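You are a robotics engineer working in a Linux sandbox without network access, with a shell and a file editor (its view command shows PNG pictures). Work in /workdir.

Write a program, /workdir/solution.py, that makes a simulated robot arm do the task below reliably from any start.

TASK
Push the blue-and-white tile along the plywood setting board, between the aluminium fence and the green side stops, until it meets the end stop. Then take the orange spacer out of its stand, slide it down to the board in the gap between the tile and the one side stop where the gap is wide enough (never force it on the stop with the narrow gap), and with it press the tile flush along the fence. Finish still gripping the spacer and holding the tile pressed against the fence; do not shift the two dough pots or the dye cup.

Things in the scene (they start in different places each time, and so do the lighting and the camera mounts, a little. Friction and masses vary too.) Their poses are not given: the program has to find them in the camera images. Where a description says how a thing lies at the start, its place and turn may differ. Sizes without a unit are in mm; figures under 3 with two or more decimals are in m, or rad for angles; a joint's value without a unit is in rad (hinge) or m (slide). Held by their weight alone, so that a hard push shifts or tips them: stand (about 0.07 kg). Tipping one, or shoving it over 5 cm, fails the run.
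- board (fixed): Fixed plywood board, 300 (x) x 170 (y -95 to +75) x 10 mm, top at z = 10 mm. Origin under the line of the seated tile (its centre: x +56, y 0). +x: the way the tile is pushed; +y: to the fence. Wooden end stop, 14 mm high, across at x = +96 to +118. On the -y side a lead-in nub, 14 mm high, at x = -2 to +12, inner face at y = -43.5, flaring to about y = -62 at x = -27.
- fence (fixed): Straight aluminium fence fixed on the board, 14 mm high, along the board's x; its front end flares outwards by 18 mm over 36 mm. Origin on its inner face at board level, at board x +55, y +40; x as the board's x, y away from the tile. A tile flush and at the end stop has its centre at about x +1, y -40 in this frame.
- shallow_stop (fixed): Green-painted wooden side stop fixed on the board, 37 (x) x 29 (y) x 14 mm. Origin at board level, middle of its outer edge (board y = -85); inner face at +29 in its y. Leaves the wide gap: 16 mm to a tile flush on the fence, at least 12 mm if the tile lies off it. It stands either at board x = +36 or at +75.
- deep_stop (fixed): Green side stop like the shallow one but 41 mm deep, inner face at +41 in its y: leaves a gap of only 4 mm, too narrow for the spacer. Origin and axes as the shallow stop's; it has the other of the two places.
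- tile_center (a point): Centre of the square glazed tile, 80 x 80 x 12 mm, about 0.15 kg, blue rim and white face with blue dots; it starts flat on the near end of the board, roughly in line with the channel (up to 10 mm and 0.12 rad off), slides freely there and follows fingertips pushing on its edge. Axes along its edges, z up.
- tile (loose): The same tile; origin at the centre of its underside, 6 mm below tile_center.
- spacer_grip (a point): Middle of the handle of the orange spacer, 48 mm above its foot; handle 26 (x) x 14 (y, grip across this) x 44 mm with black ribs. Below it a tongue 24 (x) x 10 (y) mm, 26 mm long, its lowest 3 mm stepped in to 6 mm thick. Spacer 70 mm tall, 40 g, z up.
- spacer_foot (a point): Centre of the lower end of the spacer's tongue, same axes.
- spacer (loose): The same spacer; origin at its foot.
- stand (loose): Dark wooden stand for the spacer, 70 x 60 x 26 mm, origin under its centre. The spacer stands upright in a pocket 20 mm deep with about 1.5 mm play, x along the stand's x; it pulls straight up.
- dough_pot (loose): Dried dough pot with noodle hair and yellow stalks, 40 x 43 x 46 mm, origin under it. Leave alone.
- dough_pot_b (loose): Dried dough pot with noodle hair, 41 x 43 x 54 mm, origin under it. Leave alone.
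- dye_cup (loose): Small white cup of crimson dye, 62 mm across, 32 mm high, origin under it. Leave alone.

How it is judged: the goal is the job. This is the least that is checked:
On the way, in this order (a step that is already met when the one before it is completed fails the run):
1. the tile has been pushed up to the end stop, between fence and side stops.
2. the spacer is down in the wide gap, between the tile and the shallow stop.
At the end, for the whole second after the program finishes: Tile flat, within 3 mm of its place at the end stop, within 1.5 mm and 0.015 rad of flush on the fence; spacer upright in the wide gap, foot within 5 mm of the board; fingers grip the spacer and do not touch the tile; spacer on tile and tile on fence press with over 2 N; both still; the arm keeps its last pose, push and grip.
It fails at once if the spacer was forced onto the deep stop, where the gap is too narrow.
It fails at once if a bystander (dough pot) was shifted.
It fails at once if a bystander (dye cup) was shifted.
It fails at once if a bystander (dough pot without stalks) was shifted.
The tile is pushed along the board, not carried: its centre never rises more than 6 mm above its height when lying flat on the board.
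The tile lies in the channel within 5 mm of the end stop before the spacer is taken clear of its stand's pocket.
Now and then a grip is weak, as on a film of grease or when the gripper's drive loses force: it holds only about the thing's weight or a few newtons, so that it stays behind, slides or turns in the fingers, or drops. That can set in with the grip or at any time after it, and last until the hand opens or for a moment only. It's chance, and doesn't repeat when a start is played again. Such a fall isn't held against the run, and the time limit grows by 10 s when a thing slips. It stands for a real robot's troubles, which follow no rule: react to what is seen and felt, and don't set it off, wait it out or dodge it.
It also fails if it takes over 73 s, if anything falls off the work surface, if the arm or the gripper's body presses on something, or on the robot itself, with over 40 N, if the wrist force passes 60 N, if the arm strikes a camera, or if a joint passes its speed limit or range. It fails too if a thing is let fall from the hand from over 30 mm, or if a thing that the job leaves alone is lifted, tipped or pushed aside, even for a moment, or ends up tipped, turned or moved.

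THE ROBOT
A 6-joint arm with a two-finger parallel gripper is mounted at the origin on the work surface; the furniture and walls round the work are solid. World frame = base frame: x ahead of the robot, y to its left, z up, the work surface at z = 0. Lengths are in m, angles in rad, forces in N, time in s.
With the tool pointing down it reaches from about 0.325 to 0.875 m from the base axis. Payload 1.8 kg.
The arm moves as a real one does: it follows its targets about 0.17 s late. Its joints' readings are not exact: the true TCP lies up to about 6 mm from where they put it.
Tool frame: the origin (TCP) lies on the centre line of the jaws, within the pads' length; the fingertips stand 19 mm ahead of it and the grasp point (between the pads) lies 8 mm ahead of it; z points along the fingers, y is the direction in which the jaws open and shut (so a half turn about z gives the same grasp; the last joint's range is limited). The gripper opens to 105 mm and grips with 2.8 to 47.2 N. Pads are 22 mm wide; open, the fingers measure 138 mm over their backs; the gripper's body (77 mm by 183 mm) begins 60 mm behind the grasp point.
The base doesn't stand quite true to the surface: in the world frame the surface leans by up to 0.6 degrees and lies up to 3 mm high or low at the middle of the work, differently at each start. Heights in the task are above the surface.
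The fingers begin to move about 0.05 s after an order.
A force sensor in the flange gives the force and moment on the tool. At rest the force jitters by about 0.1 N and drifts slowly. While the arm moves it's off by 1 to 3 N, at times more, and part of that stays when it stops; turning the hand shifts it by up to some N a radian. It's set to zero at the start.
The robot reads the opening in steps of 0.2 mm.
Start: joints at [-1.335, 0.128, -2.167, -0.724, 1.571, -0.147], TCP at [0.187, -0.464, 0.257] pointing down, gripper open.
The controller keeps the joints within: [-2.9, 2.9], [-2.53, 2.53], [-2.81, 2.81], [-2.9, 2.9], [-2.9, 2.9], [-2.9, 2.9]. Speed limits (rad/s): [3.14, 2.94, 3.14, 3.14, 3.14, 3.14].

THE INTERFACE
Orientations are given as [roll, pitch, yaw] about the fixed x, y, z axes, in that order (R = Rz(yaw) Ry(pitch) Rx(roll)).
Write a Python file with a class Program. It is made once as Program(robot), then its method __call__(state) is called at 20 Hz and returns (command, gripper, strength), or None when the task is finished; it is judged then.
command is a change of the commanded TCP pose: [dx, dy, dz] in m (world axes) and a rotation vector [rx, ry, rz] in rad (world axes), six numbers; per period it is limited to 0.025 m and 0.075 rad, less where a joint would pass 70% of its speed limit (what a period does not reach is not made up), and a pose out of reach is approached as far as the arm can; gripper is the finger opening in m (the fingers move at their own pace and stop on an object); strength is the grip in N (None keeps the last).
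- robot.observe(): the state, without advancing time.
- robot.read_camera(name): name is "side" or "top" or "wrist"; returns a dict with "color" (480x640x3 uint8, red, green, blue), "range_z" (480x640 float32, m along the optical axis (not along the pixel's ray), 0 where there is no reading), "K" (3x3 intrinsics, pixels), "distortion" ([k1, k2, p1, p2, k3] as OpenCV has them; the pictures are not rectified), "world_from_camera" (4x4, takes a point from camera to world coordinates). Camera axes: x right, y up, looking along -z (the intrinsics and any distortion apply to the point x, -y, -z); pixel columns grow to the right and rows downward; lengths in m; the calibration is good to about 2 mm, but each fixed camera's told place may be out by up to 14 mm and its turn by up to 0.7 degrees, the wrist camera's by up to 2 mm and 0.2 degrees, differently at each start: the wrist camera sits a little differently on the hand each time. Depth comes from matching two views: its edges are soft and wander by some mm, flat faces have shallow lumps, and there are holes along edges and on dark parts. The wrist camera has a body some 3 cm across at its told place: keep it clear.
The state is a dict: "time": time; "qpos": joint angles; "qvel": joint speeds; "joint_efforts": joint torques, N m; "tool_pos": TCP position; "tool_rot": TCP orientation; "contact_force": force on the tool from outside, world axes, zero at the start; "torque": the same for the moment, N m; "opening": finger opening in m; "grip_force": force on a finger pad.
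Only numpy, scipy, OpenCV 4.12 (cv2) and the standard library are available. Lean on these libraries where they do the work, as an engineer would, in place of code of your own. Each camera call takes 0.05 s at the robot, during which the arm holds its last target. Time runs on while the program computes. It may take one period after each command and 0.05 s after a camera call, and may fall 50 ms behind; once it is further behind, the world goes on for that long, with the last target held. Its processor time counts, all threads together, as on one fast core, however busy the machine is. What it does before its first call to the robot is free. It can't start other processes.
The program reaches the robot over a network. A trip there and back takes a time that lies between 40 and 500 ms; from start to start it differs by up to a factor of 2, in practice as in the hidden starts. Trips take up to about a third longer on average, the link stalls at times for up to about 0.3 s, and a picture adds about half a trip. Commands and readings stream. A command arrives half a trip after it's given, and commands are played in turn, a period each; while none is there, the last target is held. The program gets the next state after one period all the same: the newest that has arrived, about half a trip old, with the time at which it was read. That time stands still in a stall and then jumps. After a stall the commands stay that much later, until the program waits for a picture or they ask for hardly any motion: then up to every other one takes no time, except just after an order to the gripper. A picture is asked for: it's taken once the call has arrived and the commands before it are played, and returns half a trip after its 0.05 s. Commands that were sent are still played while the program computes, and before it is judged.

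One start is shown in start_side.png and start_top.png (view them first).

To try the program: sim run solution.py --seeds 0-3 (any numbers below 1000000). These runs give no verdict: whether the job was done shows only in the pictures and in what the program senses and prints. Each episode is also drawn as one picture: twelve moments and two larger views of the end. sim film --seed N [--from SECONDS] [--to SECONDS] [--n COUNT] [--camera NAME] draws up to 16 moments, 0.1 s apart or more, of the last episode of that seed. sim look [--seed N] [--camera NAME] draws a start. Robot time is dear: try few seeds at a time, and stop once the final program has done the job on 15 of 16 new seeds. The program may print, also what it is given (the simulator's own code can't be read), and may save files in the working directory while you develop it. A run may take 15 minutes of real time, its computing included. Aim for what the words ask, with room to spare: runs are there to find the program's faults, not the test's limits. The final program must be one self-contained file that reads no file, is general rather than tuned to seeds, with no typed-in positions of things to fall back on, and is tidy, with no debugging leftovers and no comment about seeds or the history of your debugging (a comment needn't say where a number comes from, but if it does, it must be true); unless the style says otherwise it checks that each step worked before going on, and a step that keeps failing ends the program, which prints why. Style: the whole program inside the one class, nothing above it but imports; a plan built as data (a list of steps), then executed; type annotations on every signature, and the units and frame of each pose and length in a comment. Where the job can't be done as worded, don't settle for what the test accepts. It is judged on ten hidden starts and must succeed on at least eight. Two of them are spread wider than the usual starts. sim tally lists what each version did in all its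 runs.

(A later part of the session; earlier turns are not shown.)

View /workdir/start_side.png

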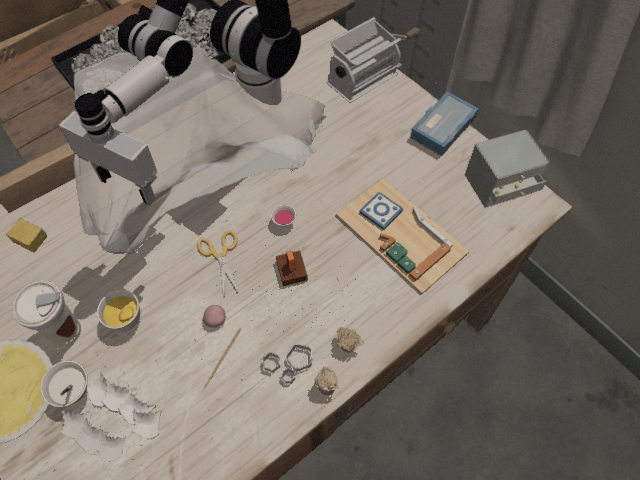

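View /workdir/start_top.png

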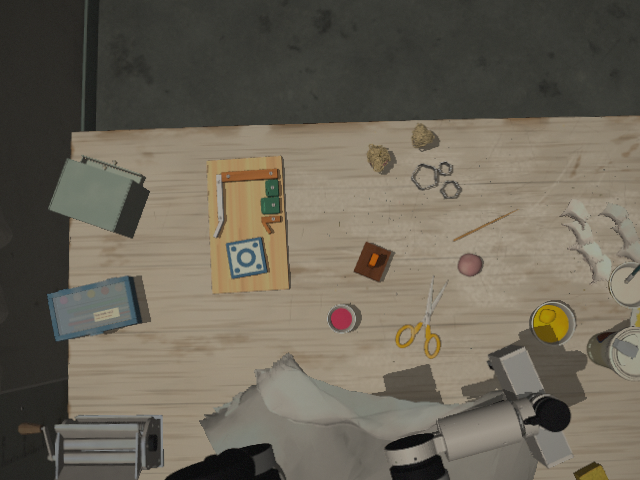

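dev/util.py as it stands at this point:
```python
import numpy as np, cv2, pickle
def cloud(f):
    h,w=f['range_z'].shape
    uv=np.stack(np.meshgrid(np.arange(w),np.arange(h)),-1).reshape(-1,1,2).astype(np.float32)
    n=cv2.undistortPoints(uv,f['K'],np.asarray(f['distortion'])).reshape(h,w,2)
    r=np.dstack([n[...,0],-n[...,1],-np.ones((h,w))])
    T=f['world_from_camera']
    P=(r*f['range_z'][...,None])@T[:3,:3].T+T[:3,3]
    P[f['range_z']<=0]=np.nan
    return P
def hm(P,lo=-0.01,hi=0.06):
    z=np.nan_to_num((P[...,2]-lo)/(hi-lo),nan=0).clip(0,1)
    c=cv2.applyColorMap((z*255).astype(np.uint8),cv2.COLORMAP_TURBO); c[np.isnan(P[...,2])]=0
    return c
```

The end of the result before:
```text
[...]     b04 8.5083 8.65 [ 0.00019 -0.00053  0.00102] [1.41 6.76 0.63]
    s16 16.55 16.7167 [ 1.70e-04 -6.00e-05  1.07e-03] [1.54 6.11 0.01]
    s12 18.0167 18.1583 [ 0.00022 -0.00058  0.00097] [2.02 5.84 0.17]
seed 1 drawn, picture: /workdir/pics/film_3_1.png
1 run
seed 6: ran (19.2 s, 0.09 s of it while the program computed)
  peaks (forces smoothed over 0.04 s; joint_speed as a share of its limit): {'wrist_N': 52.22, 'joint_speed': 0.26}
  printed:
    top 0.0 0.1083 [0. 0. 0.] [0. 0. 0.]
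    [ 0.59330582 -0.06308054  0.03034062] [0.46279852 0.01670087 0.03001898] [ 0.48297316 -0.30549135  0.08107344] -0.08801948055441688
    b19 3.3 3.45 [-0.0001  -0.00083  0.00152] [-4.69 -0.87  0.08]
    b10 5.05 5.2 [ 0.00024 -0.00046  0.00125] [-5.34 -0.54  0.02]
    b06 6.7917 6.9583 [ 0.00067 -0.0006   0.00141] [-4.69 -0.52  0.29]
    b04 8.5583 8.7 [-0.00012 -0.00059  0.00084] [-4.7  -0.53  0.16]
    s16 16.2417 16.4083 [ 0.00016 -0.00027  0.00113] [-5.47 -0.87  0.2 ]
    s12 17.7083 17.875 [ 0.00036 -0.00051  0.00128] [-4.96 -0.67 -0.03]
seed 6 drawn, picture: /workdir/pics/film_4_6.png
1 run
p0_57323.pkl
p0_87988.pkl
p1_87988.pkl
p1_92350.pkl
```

```bash
cd /workdir; python3 -c "
import sys,glob;sys.path.insert(0,'dev')
from util import *
np.set_printoptions(suppress=True,linewidth=200)
rows=[]
for fn in sorted(glob.glob('data/p1*')):
    d,log=pickle.load(open(fn,'rb'))
    ns=['b19','b10','b06','b04','s16','s12']
    cv2.imwrite(fn[5:-4]+'.png',np.vstack([np.hstack([d[n]['color'][...,::-1] for n in ns[:3]]),np.hstack([hm(cloud(d[n]),-.005,.04) for n in ns[:3]]),np.hstack([d[n]['color'][...,::-1] for n in ns[3:]]),np.hstack([hm(cloud(d[n]),-.005,.09) for n in ns[3:]])]))
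    k=[i for i,l in enumerate(log) if l[0]['contact_force'][2]>3][0]
    for st,p,r in log[k-8:k+24]: print(round(st['time'],3),(p*1000).round(2),((st['tool_pos']-p)*1000).round(2),st['contact_force'].round(2),st['torque'].round(2))
    print()
for st,p,r in log[:130:2]: print(round(st['time'],3),(p*1000).round(2),((st['tool_pos']-p)*1000).round(2),st['contact_force'].round(2),st['tool_rot'].round(4),st['opening'])
"
```

View /workdir/p1_87988.png

View /workdir/p1_92350.png

```text
12.0 [572.37   7.03  26.25] [-0.23 -0.41  2.24] [-5.09 -0.82  0.26] [-0.02  0.15 -0.12]
12.05 [572.37   7.03  26.  ] [ 0.05 -0.46  2.37] [-4.93 -0.55  0.37] [-0.01  0.13 -0.11]
12.1 [572.37   7.03  25.75] [ 0.41 -0.5   2.58] [-5.06 -0.62  0.12] [-0.03  0.15 -0.12]
12.15 [572.37   7.03  25.5 ] [ 0.5  -0.51  2.63] [-4.56 -0.99  0.3 ] [-0.03  0.15 -0.11]
12.2 [572.37   7.03  25.25] [ 0.43 -0.5   2.59] [-4.98 -0.8   0.18] [-0.03  0.16 -0.11]
12.225 [572.37   7.03  25.  ] [ 0.46 -0.52  2.77] [-5.85 -0.73  2.71] [ 0.01  0.36 -0.08]
12.225 [572.37   7.03  24.75] [ 0.46 -0.52  3.02] [-5.85 -0.73  2.71] [ 0.01  0.36 -0.08]
12.225 [572.37   7.03  24.5 ] [ 0.46 -0.52  3.27] [-5.85 -0.73  2.71] [ 0.01  0.36 -0.08]
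12.4 [572.37   7.03  24.5 ] [ 0.55 -0.5   3.12] [-20.4    0.06  18.6 ] [0.31 3.16 0.04]
12.45 [572.37   7.03  24.5 ] [ 0.56 -0.51  3.08] [-23.87   0.12  22.39] [0.37 3.83 0.05]
12.492 [572.37   7.03  24.5 ] [ 0.58 -0.51  3.08] [-25.32   0.01  24.26] [0.42 4.2  0.07]
12.55 [572.37   7.03  24.5 ] [ 0.57 -0.5   3.04] [-27.98   0.35  27.36] [0.45 4.76 0.09]
12.592 [572.37   7.03  24.5 ] [ 0.61 -0.51  3.05] [-31.04   0.47  30.65] [0.5  5.33 0.11]
12.65 [572.37   7.03  24.5 ] [ 0.62 -0.52  3.02] [-36.     0.73  35.82] [0.6  6.26 0.12]
12.7 [572.37   7.03  24.5 ] [ 0.61 -0.53  2.99] [-38.47   1.02  37.98] [0.63 6.75 0.11]
12.75 [572.37   7.03  24.5 ] [ 0.62 -0.5   2.99] [-39.13   1.15  38.55] [0.64 6.89 0.14]
12.8 [572.37   7.03  24.5 ] [ 0.63 -0.51  3.  ] [-39.53   1.02  38.65] [0.66 6.94 0.12]
12.85 [572.37   7.03  24.5 ] [ 0.63 -0.51  2.99] [-39.69   0.66  38.77] [0.64 6.96 0.14]
12.892 [572.37   7.03  24.5 ] [ 0.63 -0.51  3.  ] [-39.5    1.03  38.98] [0.66 6.99 0.13]
12.95 [572.37   7.03  24.5 ] [ 0.63 -0.5   2.99] [-39.82   1.08  39.09] [0.65 7.   0.13]
12.992 [572.37   7.03  24.5 ] [ 0.61 -0.5   2.99] [-39.75   1.16  38.91] [0.67 7.03 0.13]
13.042 [572.37   7.03  24.5 ] [ 0.61 -0.49  2.98] [-39.96   0.97  38.73] [0.66 7.02 0.12]
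13.1 [572.37   7.03  24.5 ] [ 0.62 -0.52  2.99] [-39.63   0.87  39.01] [0.66 7.02 0.13]
13.15 [572.37   7.03  25.48] [ 0.62 -0.5   2.01] [-39.72   1.09  38.87] [0.66 7.03 0.12]
13.2 [572.37   7.03  28.29] [ 0.63 -0.5  -0.79] [-39.87   1.07  38.8 ] [0.67 7.03 0.13]
13.25 [572.37   7.03  32.73] [ 0.62 -0.52 -5.24] [-40.18   0.99  38.74] [0.67 7.01 0.12]
13.3 [572.37   7.03  38.59] [  0.63  -0.51 -11.09] [-39.7    1.14  38.88] [0.66 7.05 0.12]
13.35 [572.37   7.03  45.67] [  0.62  -0.51 -18.18] [-39.94   1.14  38.85] [0.67 7.03 0.12]
13.4 [572.37   7.03  53.77] [  0.62  -0.5  -26.26] [-38.81   1.08  37.13] [0.65 6.86 0.13]
13.442 [572.37   7.03  62.68] [  1.17  -0.62 -34.65] [-3.   -1.5   0.26] [-0.08 -0.02 -0.11]
13.5 [572.37   7.03  72.2 ] [  0.68  -0.53 -42.78] [-5.33 -0.64 -0.9 ] [-0.02  0.14 -0.1 ]
13.55 [572.37   7.03  82.12] [  0.68  -0.52 -49.12] [-5.37 -0.34 -1.56] [ 0.    0.15 -0.1 ]

12.3 [566.24 135.53  24.5 ] [ 0.2  -0.37  2.28] [1.41 7.27 0.53] [ 0.05 -0.02  0.12]
12.35 [566.24 135.53  24.25] [ 0.13 -0.4   2.23] [1.6  6.6  0.33] [ 0.04 -0.01  0.12]
12.392 [566.24 135.53  24.  ] [ 0.08 -0.39  2.25] [1.72 6.66 0.13] [ 0.05 -0.01  0.1 ]
12.45 [566.24 135.53  23.75] [ 0.01 -0.4   2.18] [1.45 6.73 0.68] [ 0.04 -0.01  0.11]
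12.5 [566.24 135.53  23.5 ] [-0.07 -0.4   2.13] [1.36 7.15 0.45] [ 0.05 -0.02  0.12]
12.55 [566.24 135.53  23.25] [-0.11 -0.41  2.12] [1.42 6.99 0.66] [ 0.05 -0.02  0.12]
12.6 [566.24 135.53  23.  ] [-0.16 -0.41  2.08] [1.28 6.97 0.77] [ 0.05 -0.02  0.14]
12.65 [566.24 135.53  22.75] [-0.25 -0.42  2.03] [1.35 7.29 0.85] [ 0.05 -0.01  0.13]
12.692 [566.24 135.53  22.75] [-0.15 -0.4   1.92] [-3.07  6.72  5.12] [-0.04  0.85  0.16]
12.75 [566.24 135.53  22.75] [-0.12 -0.42  1.82] [-10.25   5.05  13.23] [-0.22  2.26  0.24]
12.8 [566.24 135.53  22.75] [-0.1  -0.4   1.79] [-12.94   4.74  16.48] [-0.28  2.91  0.29]
12.85 [566.24 135.53  22.75] [-0.08 -0.4   1.78] [-15.76   4.44  19.61] [-0.35  3.47  0.31]
12.892 [566.24 135.53  22.75] [-0.07 -0.4   1.76] [-17.7    3.72  21.08] [-0.39  3.83  0.3 ]
12.95 [566.24 135.53  22.75] [-0.09 -0.4   1.75] [-19.19   3.85  22.76] [-0.42  4.06  0.32]
13.0 [566.24 135.53  22.75] [-0.06 -0.38  1.78] [-19.04   3.44  22.3 ] [-0.44  4.08  0.32]
13.05 [566.24 135.53  22.75] [-0.06 -0.4   1.77] [-19.48   3.52  22.53] [-0.44  4.11  0.32]
13.1 [566.24 135.53  22.75] [-0.08 -0.41  1.76] [-19.26   3.34  22.53] [-0.45  4.15  0.33]
13.15 [566.24 135.53  22.75] [-0.08 -0.4   1.75] [-19.71   3.41  22.54] [-0.45  4.17  0.33]
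13.2 [566.24 135.53  22.75] [-0.06 -0.39  1.77] [-19.64   3.26  22.69] [-0.45  4.18  0.32]
13.25 [566.24 135.53  22.75] [-0.07 -0.41  1.75] [-19.55   3.51  22.68] [-0.44  4.16  0.32]
13.3 [566.24 135.53  22.75] [-0.06 -0.39  1.77] [-19.77   3.74  22.85] [-0.44  4.17  0.32]
13.35 [566.24 135.53  22.75] [-0.06 -0.4   1.76] [-19.4    3.8   22.76] [-0.44  4.17  0.33]
13.4 [566.24 135.53  22.75] [-0.08 -0.4   1.76] [-19.59   3.53  22.79] [-0.43  4.16  0.33]
13.45 [566.24 135.53  23.75] [-0.05 -0.39  0.78] [-19.43   3.23  22.53] [-0.44  4.18  0.31]
13.5 [566.24 135.53  26.59] [-0.07 -0.39 -2.09] [-19.7    3.44  22.66] [-0.43  4.17  0.32]
13.55 [566.24 135.53  31.09] [-0.07 -0.4  -6.58] [-19.47   3.51  22.47] [-0.45  4.17  0.31]
13.592 [566.24 135.53  37.02] [ -0.08  -0.4  -12.52] [-19.26   3.41  22.97] [-0.44  4.18  0.34]
13.65 [566.24 135.53  44.2 ] [ -0.07  -0.41 -19.68] [-19.37   3.68  22.71] [-0.45  4.18  0.32]
13.7 [566.24 135.53  52.4 ] [ -0.09  -0.4  -27.89] [-18.44   3.81  19.57] [-0.42  3.91  0.32]
13.75 [566.24 135.53  61.42] [  0.39  -0.36 -35.87] [0.91 6.76 0.55] [0.03 0.03 0.11]
13.792 [566.24 135.53  71.06] [  0.29  -0.38 -43.94] [ 1.72  6.94 -1.06] [ 0.04 -0.01  0.12]
13.85 [566.24 135.53  81.12] [  0.53  -0.33 -48.97] [ 1.32  7.46 -2.17] [0.06 0.01 0.13]

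0.0 [ 187.06 -462.59  256.5 ] [-0.42 -0.7   0.08] [0. 0. 0.] [-3.1413  0.0021 -1.188 ] 0.105324
0.267 [ 190.28 -457.17  255.89] [-3.64 -6.12  0.69] [-0.09  0.08  0.02] [-3.1413  0.0021 -1.188 ] 0.105324
0.367 [ 196.47 -446.76  254.72] [ -9.83 -16.53   1.86] [ 0.36 -0.09 -0.01] [-3.1413  0.0021 -1.188 ] 0.10512300000000001
0.467 [ 205.35 -431.82  253.03] [-18.   -31.2    4.92] [-0.34 -0.26  0.57] [ 3.1415 -0.0006 -1.1846] 0.104922
0.567 [ 216.66 -412.8   250.89] [-24.93 -43.61   7.1 ] [0.41 0.13 1.03] [ 3.1412 -0.0023 -1.1662] 0.104922
0.667 [ 230.12 -390.16  248.33] [-30.79 -52.89   7.55] [-0.61  0.04 -0.74] [ 3.1414 -0.001  -1.1346] 0.104922
0.767 [ 245.47 -364.34  245.42] [-35.88 -61.69   8.48] [ 0.52  0.72 -0.31] [ 3.1414 -0.0009 -1.0927] 0.104922
0.867 [ 262.43 -335.8   242.2 ] [-40.6  -70.24   9.71] [ 0.17  0.35 -0.48] [ 3.1413 -0.0015 -1.0424] 0.104922
0.967 [ 280.74 -304.99  238.73] [-44.75 -77.7   10.73] [ 1.19  0.75 -0.12] [ 3.1412 -0.002  -0.9839] 0.104922
1.067 [ 300.13 -272.38  235.05] [-48.2  -83.95  11.61] [-0.14  0.54  0.15] [ 3.1411 -0.0025 -0.9179] 0.104922
1.167 [ 320.33 -238.4   231.21] [-50.89 -89.02  12.39] [-0.26  0.72 -1.15] [ 3.1409 -0.0033 -0.8455] 0.104922
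1.267 [ 341.06 -203.51  227.28] [-52.85 -92.88  13.06] [1.54 1.93 0.64] [ 3.1407 -0.0042 -0.7668] 0.104922
1.367 [ 362.07 -168.17  223.29] [-54.07 -95.54  13.58] [2.2  2.39 1.22] [ 3.1405 -0.0051 -0.6814] 0.104922
1.467 [ 383.08 -132.83  219.31] [-54.64 -96.93  14.14] [ 2.34  3.39 -1.38] [ 3.1403 -0.0064 -0.596 ] 0.104922
1.567 [403.81 -97.95 215.37] [-54.2  -97.34  16.98] [ 1.69  3.6  -0.38] [ 3.139  -0.0137 -0.5085] 0.104922
1.667 [424.01 -63.97 211.54] [-55.85 -99.34  17.89] [0.77 4.25 0.36] [ 3.139  -0.0153 -0.4285] 0.104922
1.767 [443.4  -31.35 207.86] [-59.56 -98.82  14.97] [ 0.65  4.32 -0.21] [ 3.1403 -0.0077 -0.3496] 0.104922
1.867 [461.71  -0.55 204.38] [-59.28 -96.02  13.54] [1.5  4.63 2.7 ] [ 3.141  -0.0042 -0.2655] 0.104922
1.967 [478.68  27.99 201.16] [-56.32 -91.5   13.19] [1.84 5.96 0.5 ] [ 3.141  -0.0041 -0.1812] 0.104922
2.058 [494.02  53.81 198.25] [-54.24 -87.83  12.71] [0.94 5.26 0.04] [ 3.1411 -0.0034 -0.1065] 0.104922
2.167 [507.49  76.46 195.7 ] [-48.22 -77.41  11.49] [ 2.83  6.26 -0.79] [ 3.1412 -0.0028 -0.0248] 0.104922
2.267 [518.79  95.48 193.55] [-42.71 -68.19  10.64] [2.82 5.77 0.71] [ 3.1411 -0.0035  0.0438] 0.104922
2.367 [527.67 110.42 191.86] [-35.66 -57.6   10.38] [2.47 6.56 0.27] [ 3.1404 -0.008   0.1078] 0.104922
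2.458 [533.86 120.82 190.69] [-28.72 -47.27  10.28] [1.57 6.41 0.1 ] [ 3.1395 -0.0129  0.1594] 0.104922
2.567 [537.08 126.24 190.08] [-20.08 -32.06   8.42] [ 1.61  7.17 -0.82] [ 3.1395 -0.0123  0.2105] 0.104922
2.667 [537.5  126.94 190.  ] [-12.04 -18.01   6.7 ] [1.46 7.1  0.9 ] [ 3.1394 -0.012   0.2469] 0.104922
2.767 [537.5  126.94 190.  ] [-5.73 -7.88  4.91] [1.1  7.24 0.57] [ 3.1398 -0.0097  0.272 ] 0.104922
2.867 [537.5  126.94 190.  ] [-2.18 -2.75  2.92] [1.37 7.65 0.1 ] [ 3.1404 -0.0065  0.2846] 0.104922
2.967 [537.5  126.94 190.  ] [-0.88 -1.25  1.87] [0.96 7.   0.12] [ 3.1407 -0.0044  0.2885] 0.104922
3.067 [537.5  126.94 190.  ] [-0.26 -0.98  1.83] [0.87 6.75 0.4 ] [ 3.1408 -0.0042  0.2894] 0.104922
3.167 [537.5  126.94 190.  ] [ 0.04 -0.89  1.76] [0.9  6.8  0.23] [ 3.1408 -0.004   0.2897] 0.104922
3.267 [537.71 126.94 189.35] [-0.11 -0.81  2.12] [1.21 7.01 0.03] [ 3.141  -0.0033  0.2899] 0.104922
3.525 [539.32 126.94 184.53] [-1.72 -0.59  6.46] [1.2  6.82 0.41] [ 3.1411 -0.0023  0.2903] 0.104922
3.625 [542.18 126.94 175.94] [-4.58 -0.56 14.66] [1.33 6.89 0.2 ] [ 3.1413 -0.0017  0.2904] 0.104922
3.725 [545.95 126.94 164.64] [-8.62 -0.61 22.61] [ 1.43  7.29 -0.55] [-3.1409  0.0037  0.2906] 0.104922
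3.825 [550.25 126.94 151.73] [-10.56  -0.37  29.82] [1.41 6.98 0.14] [-3.1413  0.0014  0.291 ] 0.104922
3.925 [554.74 126.94 138.27] [-11.42  -0.    33.91] [ 0.88  6.86 -0.02] [-3.1415  0.      0.2915] 0.104922
4.025 [559.04 126.94 125.36] [-12.     0.36  34.6 ] [ 0.05  7.03 -0.05] [-3.1413  0.0013  0.2922] 0.104922
4.117 [562.81 126.94 114.06] [-12.12   0.72  33.73] [1.7  6.81 0.78] [-3.1411  0.0024  0.2928] 0.104922
4.225 [565.67 126.94 105.47] [-10.6    1.14  27.76] [ 1.62  6.7  -0.43] [-3.1409  0.0035  0.2936] 0.104922
4.325 [567.28 126.94 100.65] [-8.5   1.52 19.93] [ 1.32  6.93 -0.  ] [-3.1407  0.0046  0.2943] 0.104922
4.425 [567.5  126.94 100.  ] [-5.66  1.79  9.87] [1.41 6.12 0.38] [-3.1405  0.0055  0.2948] 0.104922
4.525 [567.5  126.94 100.  ] [-3.28  2.04  2.88] [ 2.23  7.36 -0.19] [-3.1407  0.0046  0.2952] 0.104922
4.625 [567.5  126.94 100.  ] [-1.86  2.18  0.31] [1.58 6.85 0.01] [-3.1411  0.0026  0.2954] 0.104922
4.725 [567.5  126.94 100.  ] [-0.84  2.3   0.86] [1.37 6.99 0.27] [ 3.1414 -0.0009  0.2955] 0.104922
4.825 [567.5  126.94 100.  ] [-0.41  1.91  1.17] [1.39 7.56 0.02] [ 3.1412 -0.0022  0.2948] 0.104922
4.925 [567.5  126.94 100.  ] [-0.09  0.8   1.25] [1.12 7.08 0.05] [ 3.1411 -0.0025  0.2928] 0.104922
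5.025 [567.49 127.01  99.71] [0.12 0.   1.56] [1.2  6.93 0.17] [ 3.1411 -0.0026  0.2915] 0.104922
5.267 [567.42 127.46  97.57] [ 0.34 -1.01  3.74] [1.17 7.46 0.3 ] [ 3.141  -0.0028  0.2905] 0.104922
5.367 [567.3  128.29  93.75] [ 0.56 -1.83  7.65] [1.29 7.25 0.59] [ 3.1409 -0.0033  0.2905] 0.094671
5.467 [567.14 129.36  88.73] [ 1.  -2.9 11.9] [1.   7.2  0.51] [ 3.1407 -0.0044  0.2905] 0.076581
5.567 [566.96 130.6   82.99] [ 1.29 -4.11 14.74] [1.99 7.43 0.89] [ 3.1408 -0.0042  0.2905] 0.057486
5.667 [566.77 131.88  77.01] [ 1.54 -5.4  16.21] [1.12 6.68 0.31] [ 3.1409 -0.0037  0.2904] 0.042813000000000004
5.767 [566.59 133.11  71.27] [ 1.73 -6.63 16.39] [1.07 7.17 0.16] [ 3.141  -0.003   0.2872] 0.040401
5.867 [566.44 134.19  66.25] [ 1.79 -7.51 15.4 ] [1.83 6.87 0.31] [ 3.1411 -0.0024  0.2848] 0.039999
5.958 [566.32 135.01  62.43] [ 1.36 -6.52 13.68] [ 0.97  6.88 -0.11] [ 3.1413 -0.0017  0.2856] 0.039999
6.067 [566.25 135.47  60.29] [ 0.55 -4.35  9.69] [1.75 6.74 0.49] [ 3.1414 -0.0009  0.2878] 0.039999
6.167 [566.24 135.53  60.  ] [-0.21 -2.58  5.22] [ 1.23  6.61 -0.02] [-3.1416 -0.      0.2893] 0.039999
6.267 [566.24 135.53  60.  ] [-0.77 -1.4   1.87] [0.98 7.21 0.17] [-3.1414  0.0007  0.2902] 0.039999
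6.367 [566.24 135.53  60.  ] [-0.55 -0.81  0.67] [ 0.92  6.81 -0.34] [-3.1415 -0.      0.2905] 0.039999
6.467 [566.24 135.53  60.  ] [ 0.2  -0.57  1.1 ] [1.29 7.23 0.02] [ 3.1412 -0.0023  0.2905] 0.039999
6.558 [566.24 135.53  60.  ] [ 0.27 -0.54  1.17] [1.56 6.58 0.09] [ 3.1411 -0.0026  0.2905] 0.039999
6.667 [566.24 135.53  60.  ] [ 0.3  -0.53  1.2 ] [1.19 6.87 0.51] [ 3.1411 -0.0027  0.2905] 0.039999
6.767 [566.24 135.53  59.88] [ 0.3  -0.53  1.32] [1.4  6.9  0.26] [ 3.1411 -0.0027  0.2905] 0.039999
7.008 [566.24 135.53  58.97] [ 0.3  -0.52  2.24] [1.39 6.67 0.13] [ 3.1411 -0.0027  0.2904] 0.039999
```

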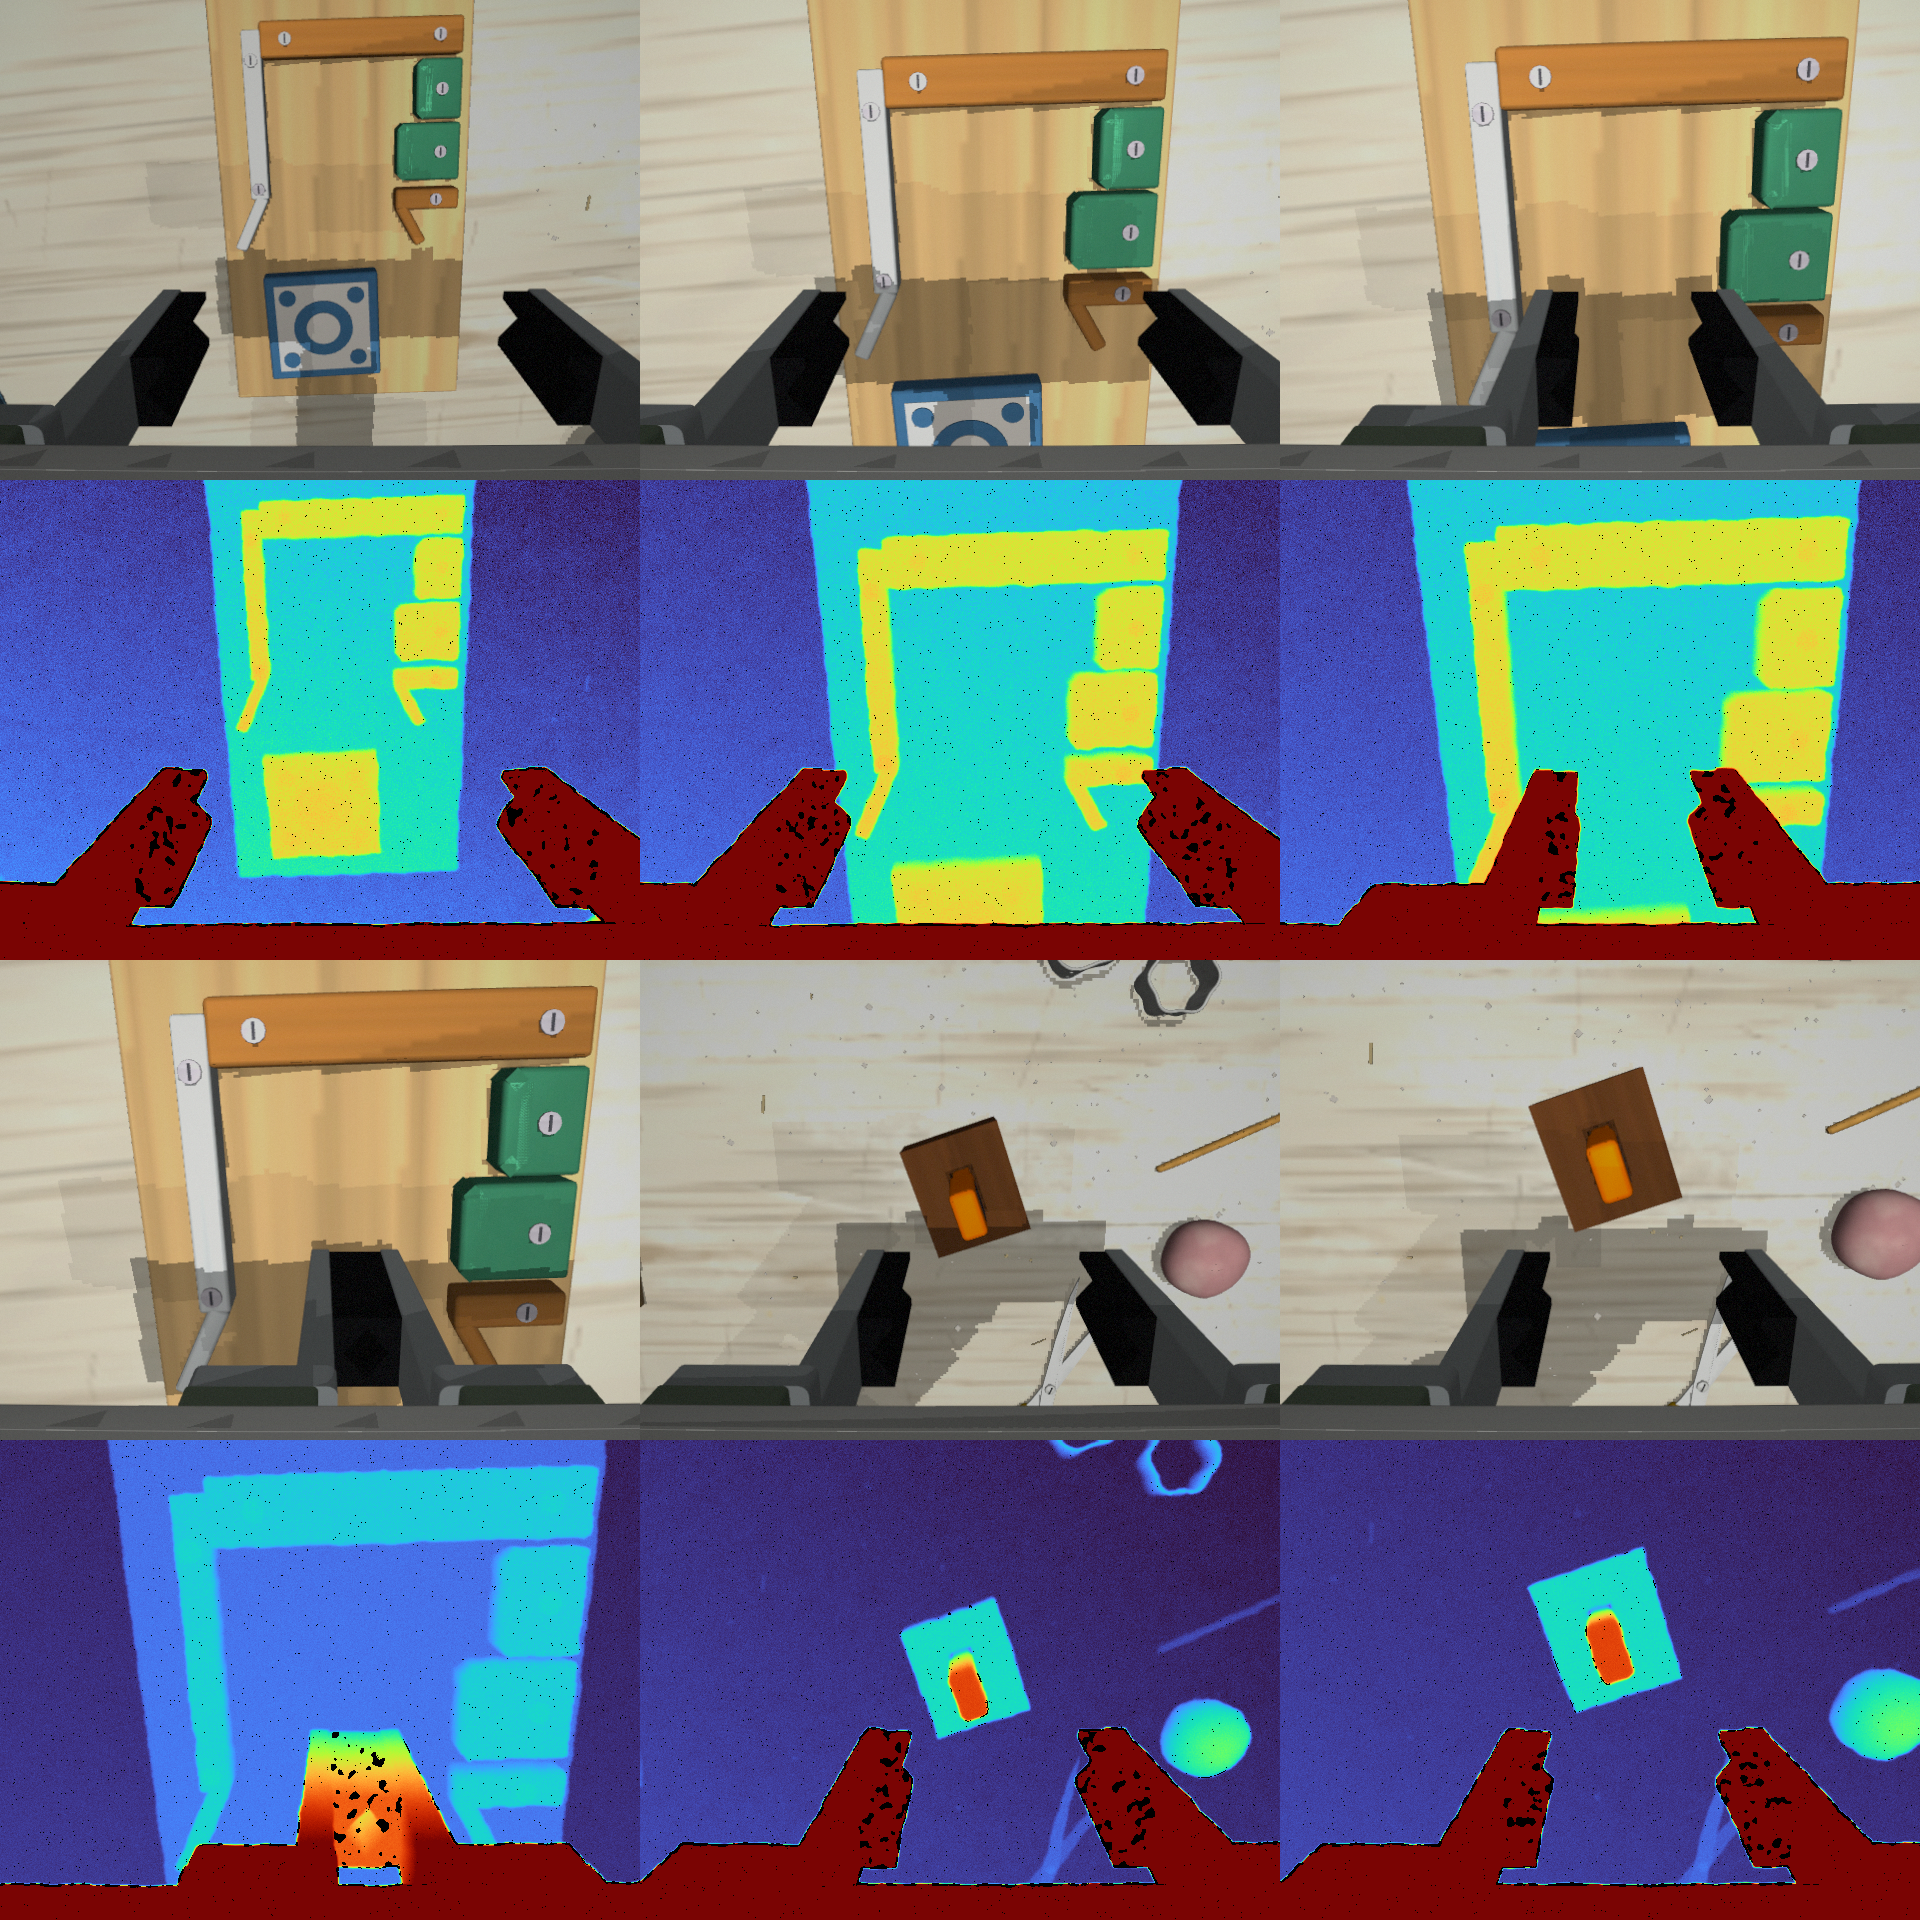

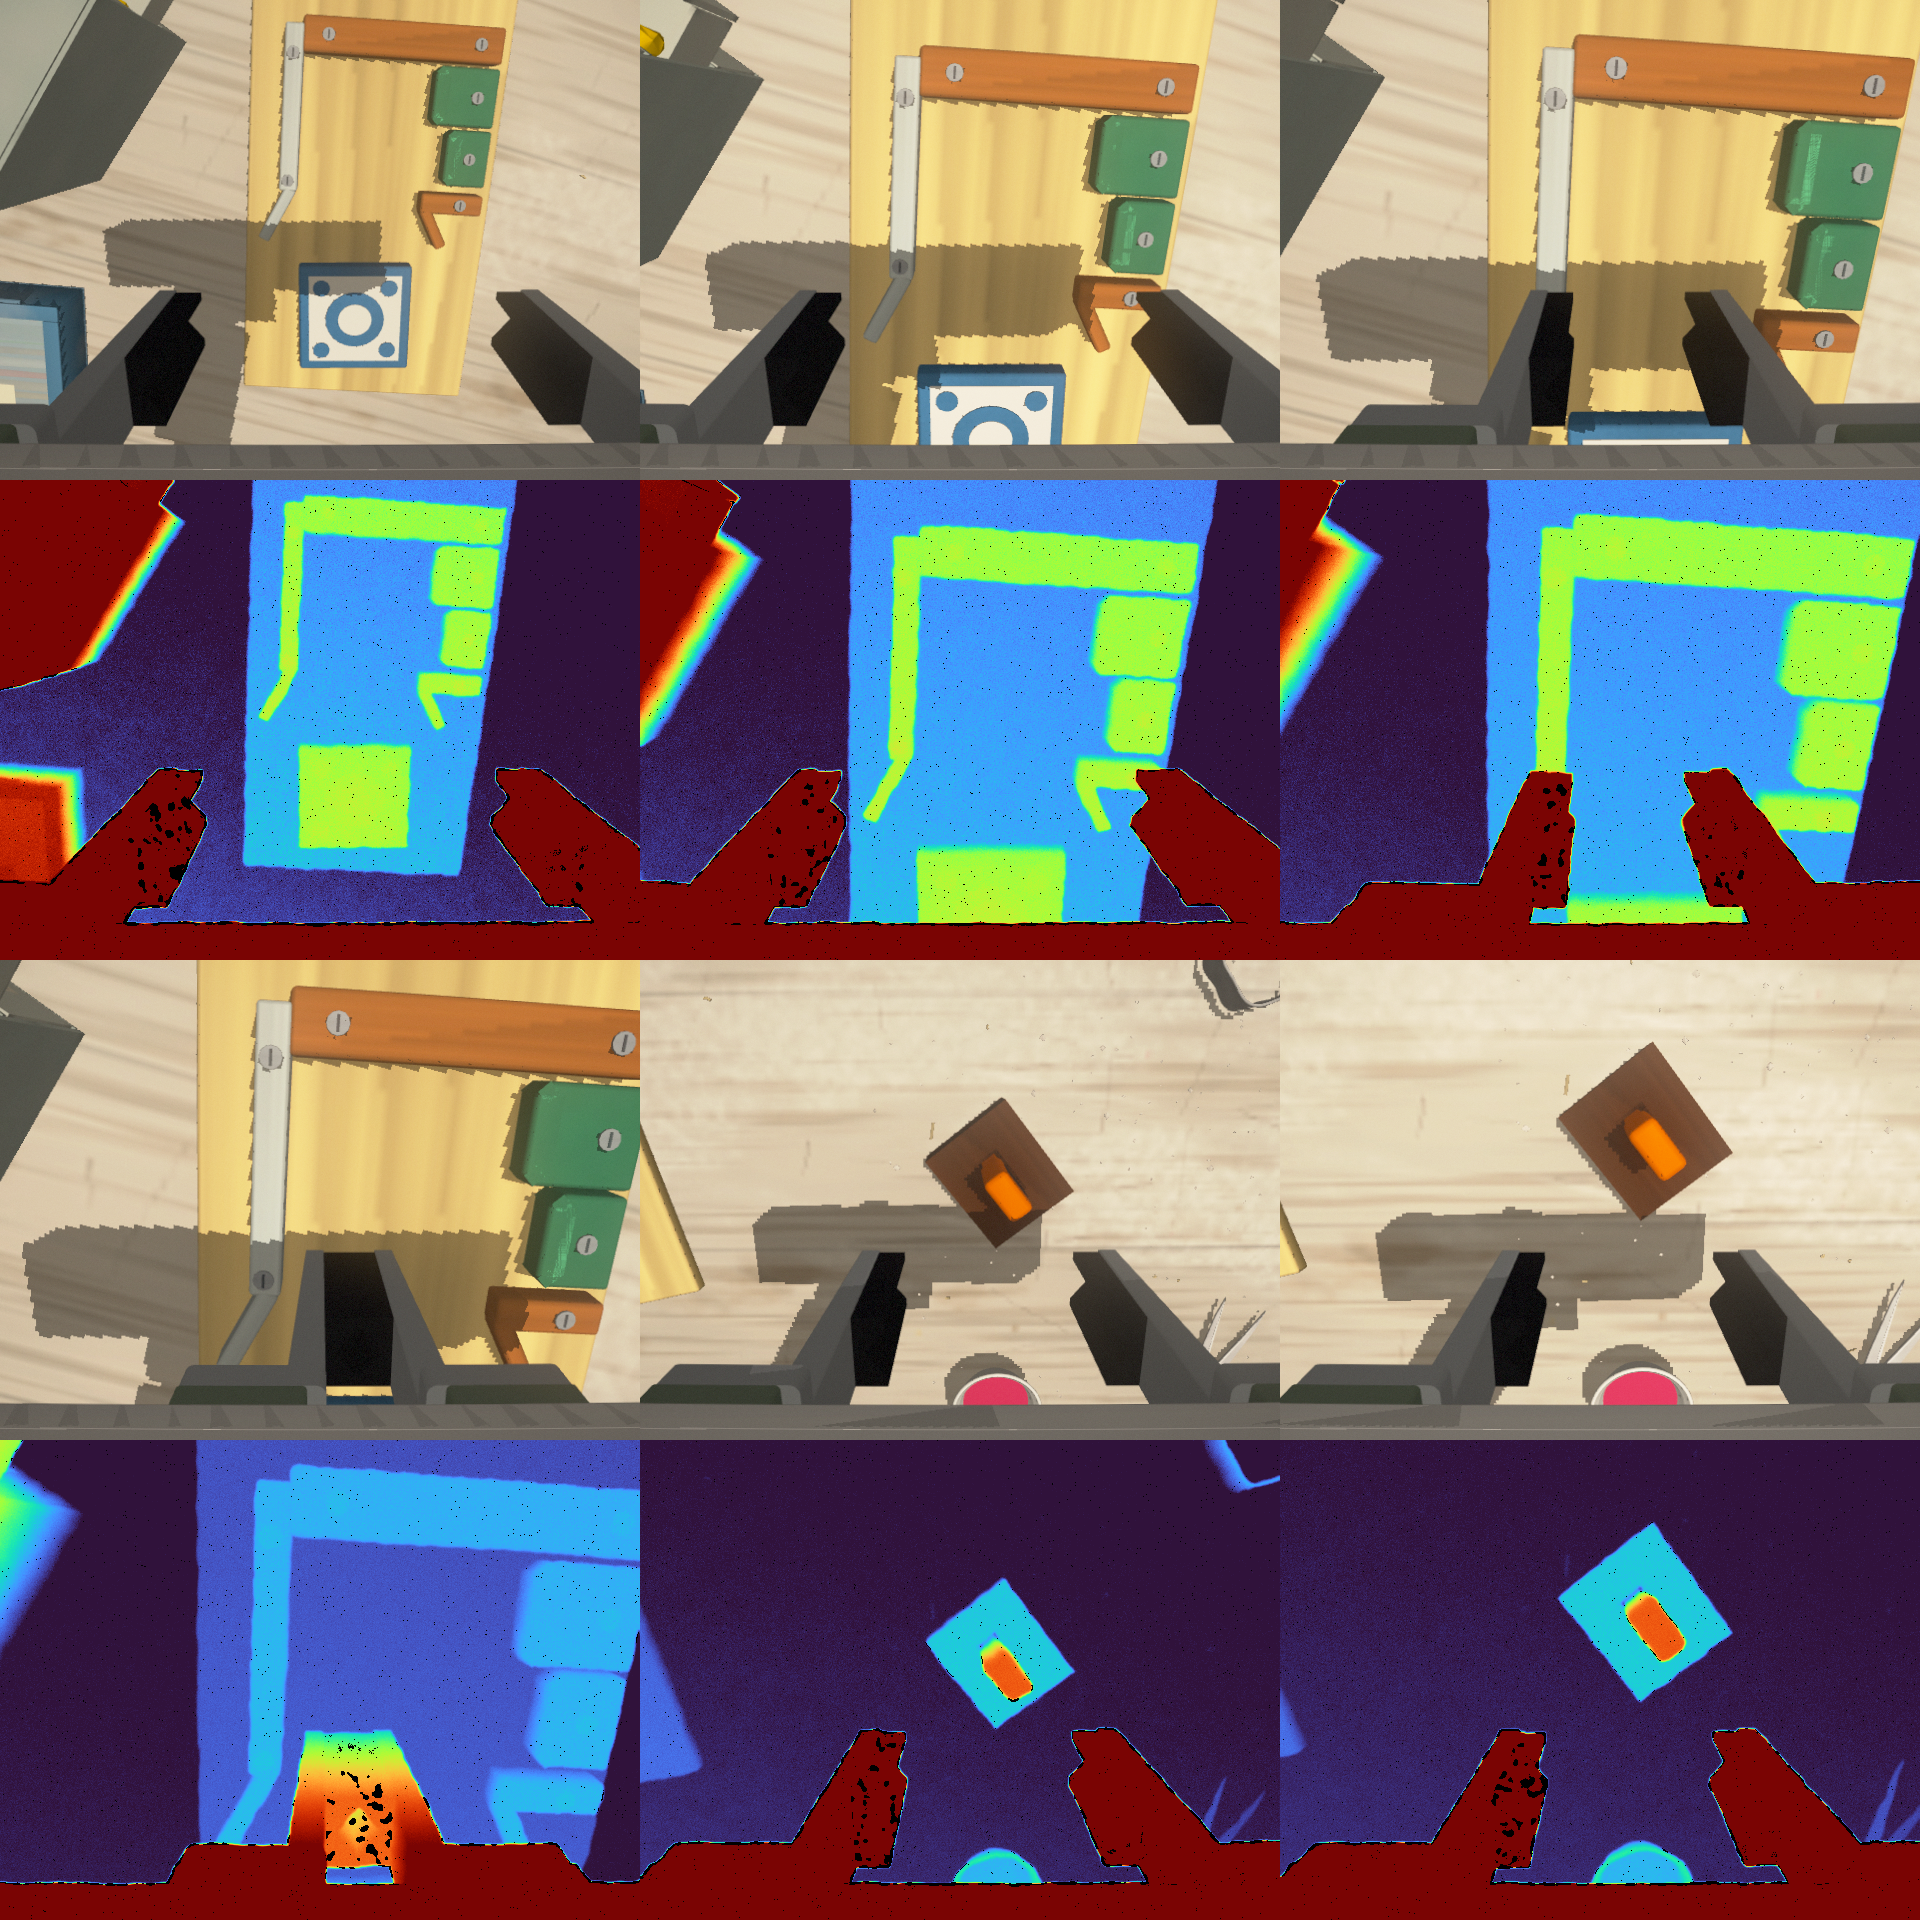

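```bash
cd /workdir; cat > dev/t2.py <<'E'
import sys,glob;sys.path.insert(0,'dev')
from util import *
from scipy.spatial.transform import Rotation as Ro
np.set_printoptions(suppress=True,linewidth=200)
ims=[]
for fn in sorted(glob.glob('data/p1*')):
    d,log=pickle.load(open(fn,'rb'))
    tp=d['b04']['state']['tool_pos']
    for n in ['b19','b10','b06','b04']:
        f=d[n];P=cloud(f);st=f['state']
        R=Ro.from_euler('xyz',st['tool_rot']).as_matrix()
        T=f['world_from_camera']
        Q=P[::3,::3].reshape(-1,3);Q=Q[(np.linalg.norm(Q[:,:2]-tp[:2]-[.02,0],axis=1)<.075)&(Q[:,2]<.016)]
        c=np.array([0,0,np.median(Q[:,2])])
        for tol in (.004,.002,.001):
            A=np.c_[Q[:,:2]-tp[:2],np.ones(len(Q))];k=np.abs(A@c-Q[:,2])<tol;c=np.linalg.lstsq(A[k],Q[k,2],rcond=None)[0]
        H=P[...,2]-(P[...,:2]-tp[:2])@c[:2]-c[2]
        print(n,(c*1000).round(2),'top',np.median(H[(H>.013)&(H<.016)]).round(5),'cam',((T[:3,3]-st['tool_pos'])@R*1000).round(2),Ro.from_matrix(R.T@T[:3,:3]).as_euler('xyz').round(4),f['K'][[0,0,1],[0,2,2]].round(1))
        L=(P-st['tool_pos'])@R*1000
        if n in('b19','b06'):
            k=(L[...,2]<24)&(L[...,2]>-50)&(abs(L[...,0])<40)
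            im=np.zeros((500,1300,3),np.uint8)
            q=L[k]
            im[((q[:,2]+50)*6).astype(int),(q[:,1]*6+450).astype(int).clip(0,899)]=255
            im[((q[:,2]+50)*6).astype(int),(q[:,0]*6+1050).astype(int)]=255
            for z in (0,19): im[(z+50)*6,:,2]=255
            im[:,[450,1050,1050+66,1050-66],2]=255
            ims.append(im)
cv2.imwrite('m.png',np.vstack(ims))
E
python3 dev/t2.py
```

View /workdir/m.png

```text
b19 [-13.52   5.93   8.54] top 0.01398 cam [  72.52  -12.01 -134.05] [2.8728 0.     1.5707] [464.6 320.8 235.1]
b10 [-12.15   5.37   8.66] top 0.01396 cam [  72.61  -12.1  -133.84] [2.8724 0.     1.5704] [464.6 320.8 235.1]
b06 [-12.23   5.4    8.72] top 0.01403 cam [  72.61  -12.11 -133.85] [2.8724 0.     1.5704] [464.6 320.8 235.1]
b04 [-13.06   5.06   8.78] top 0.01401 cam [  72.57  -12.08 -133.8 ] [2.8723 0.     1.5705] [464.6 320.8 235.1]
b19 [-15.47   1.16   4.52] top 0.01396 cam [  72.55  -12.03 -134.01] [2.8727 0.     1.5706] [464.6 320.8 235.1]
b10 [-14.3    1.28   4.57] top 0.01398 cam [  72.62  -12.33 -133.82] [2.8723 0.     1.5701] [464.6 320.8 235.1]
b06 [-13.97   1.66   4.57] top 0.014 cam [  72.61  -12.09 -133.85] [2.8724 0.     1.5705] [464.6 320.8 235.1]
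b04 [-13.93   1.48   4.6 ] top 0.014 cam [  72.62  -12.09 -133.86] [2.8724 0.     1.5705] [464.6 320.8 235.1]
```

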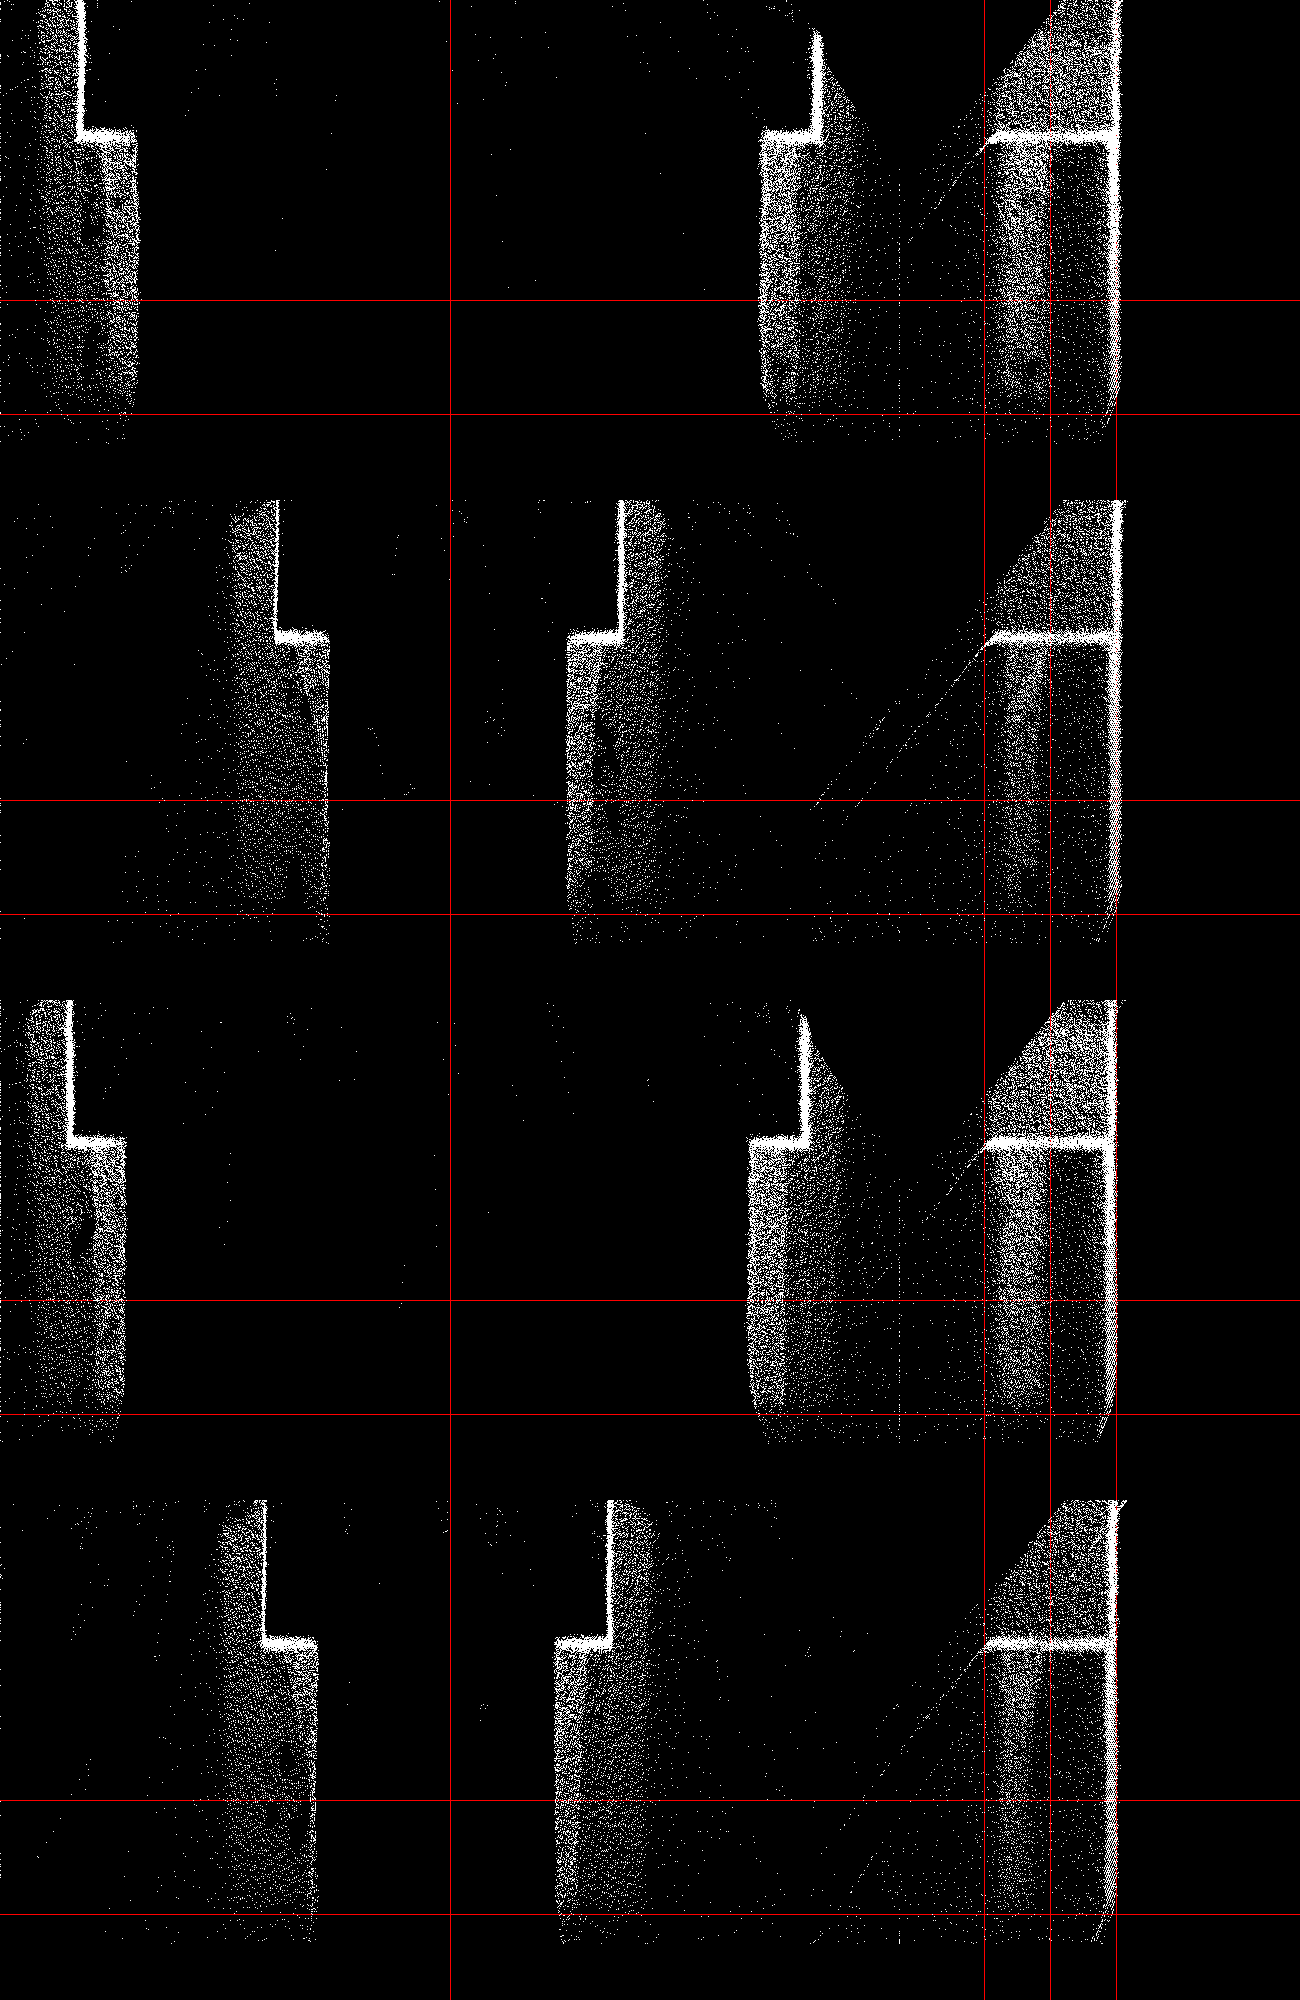

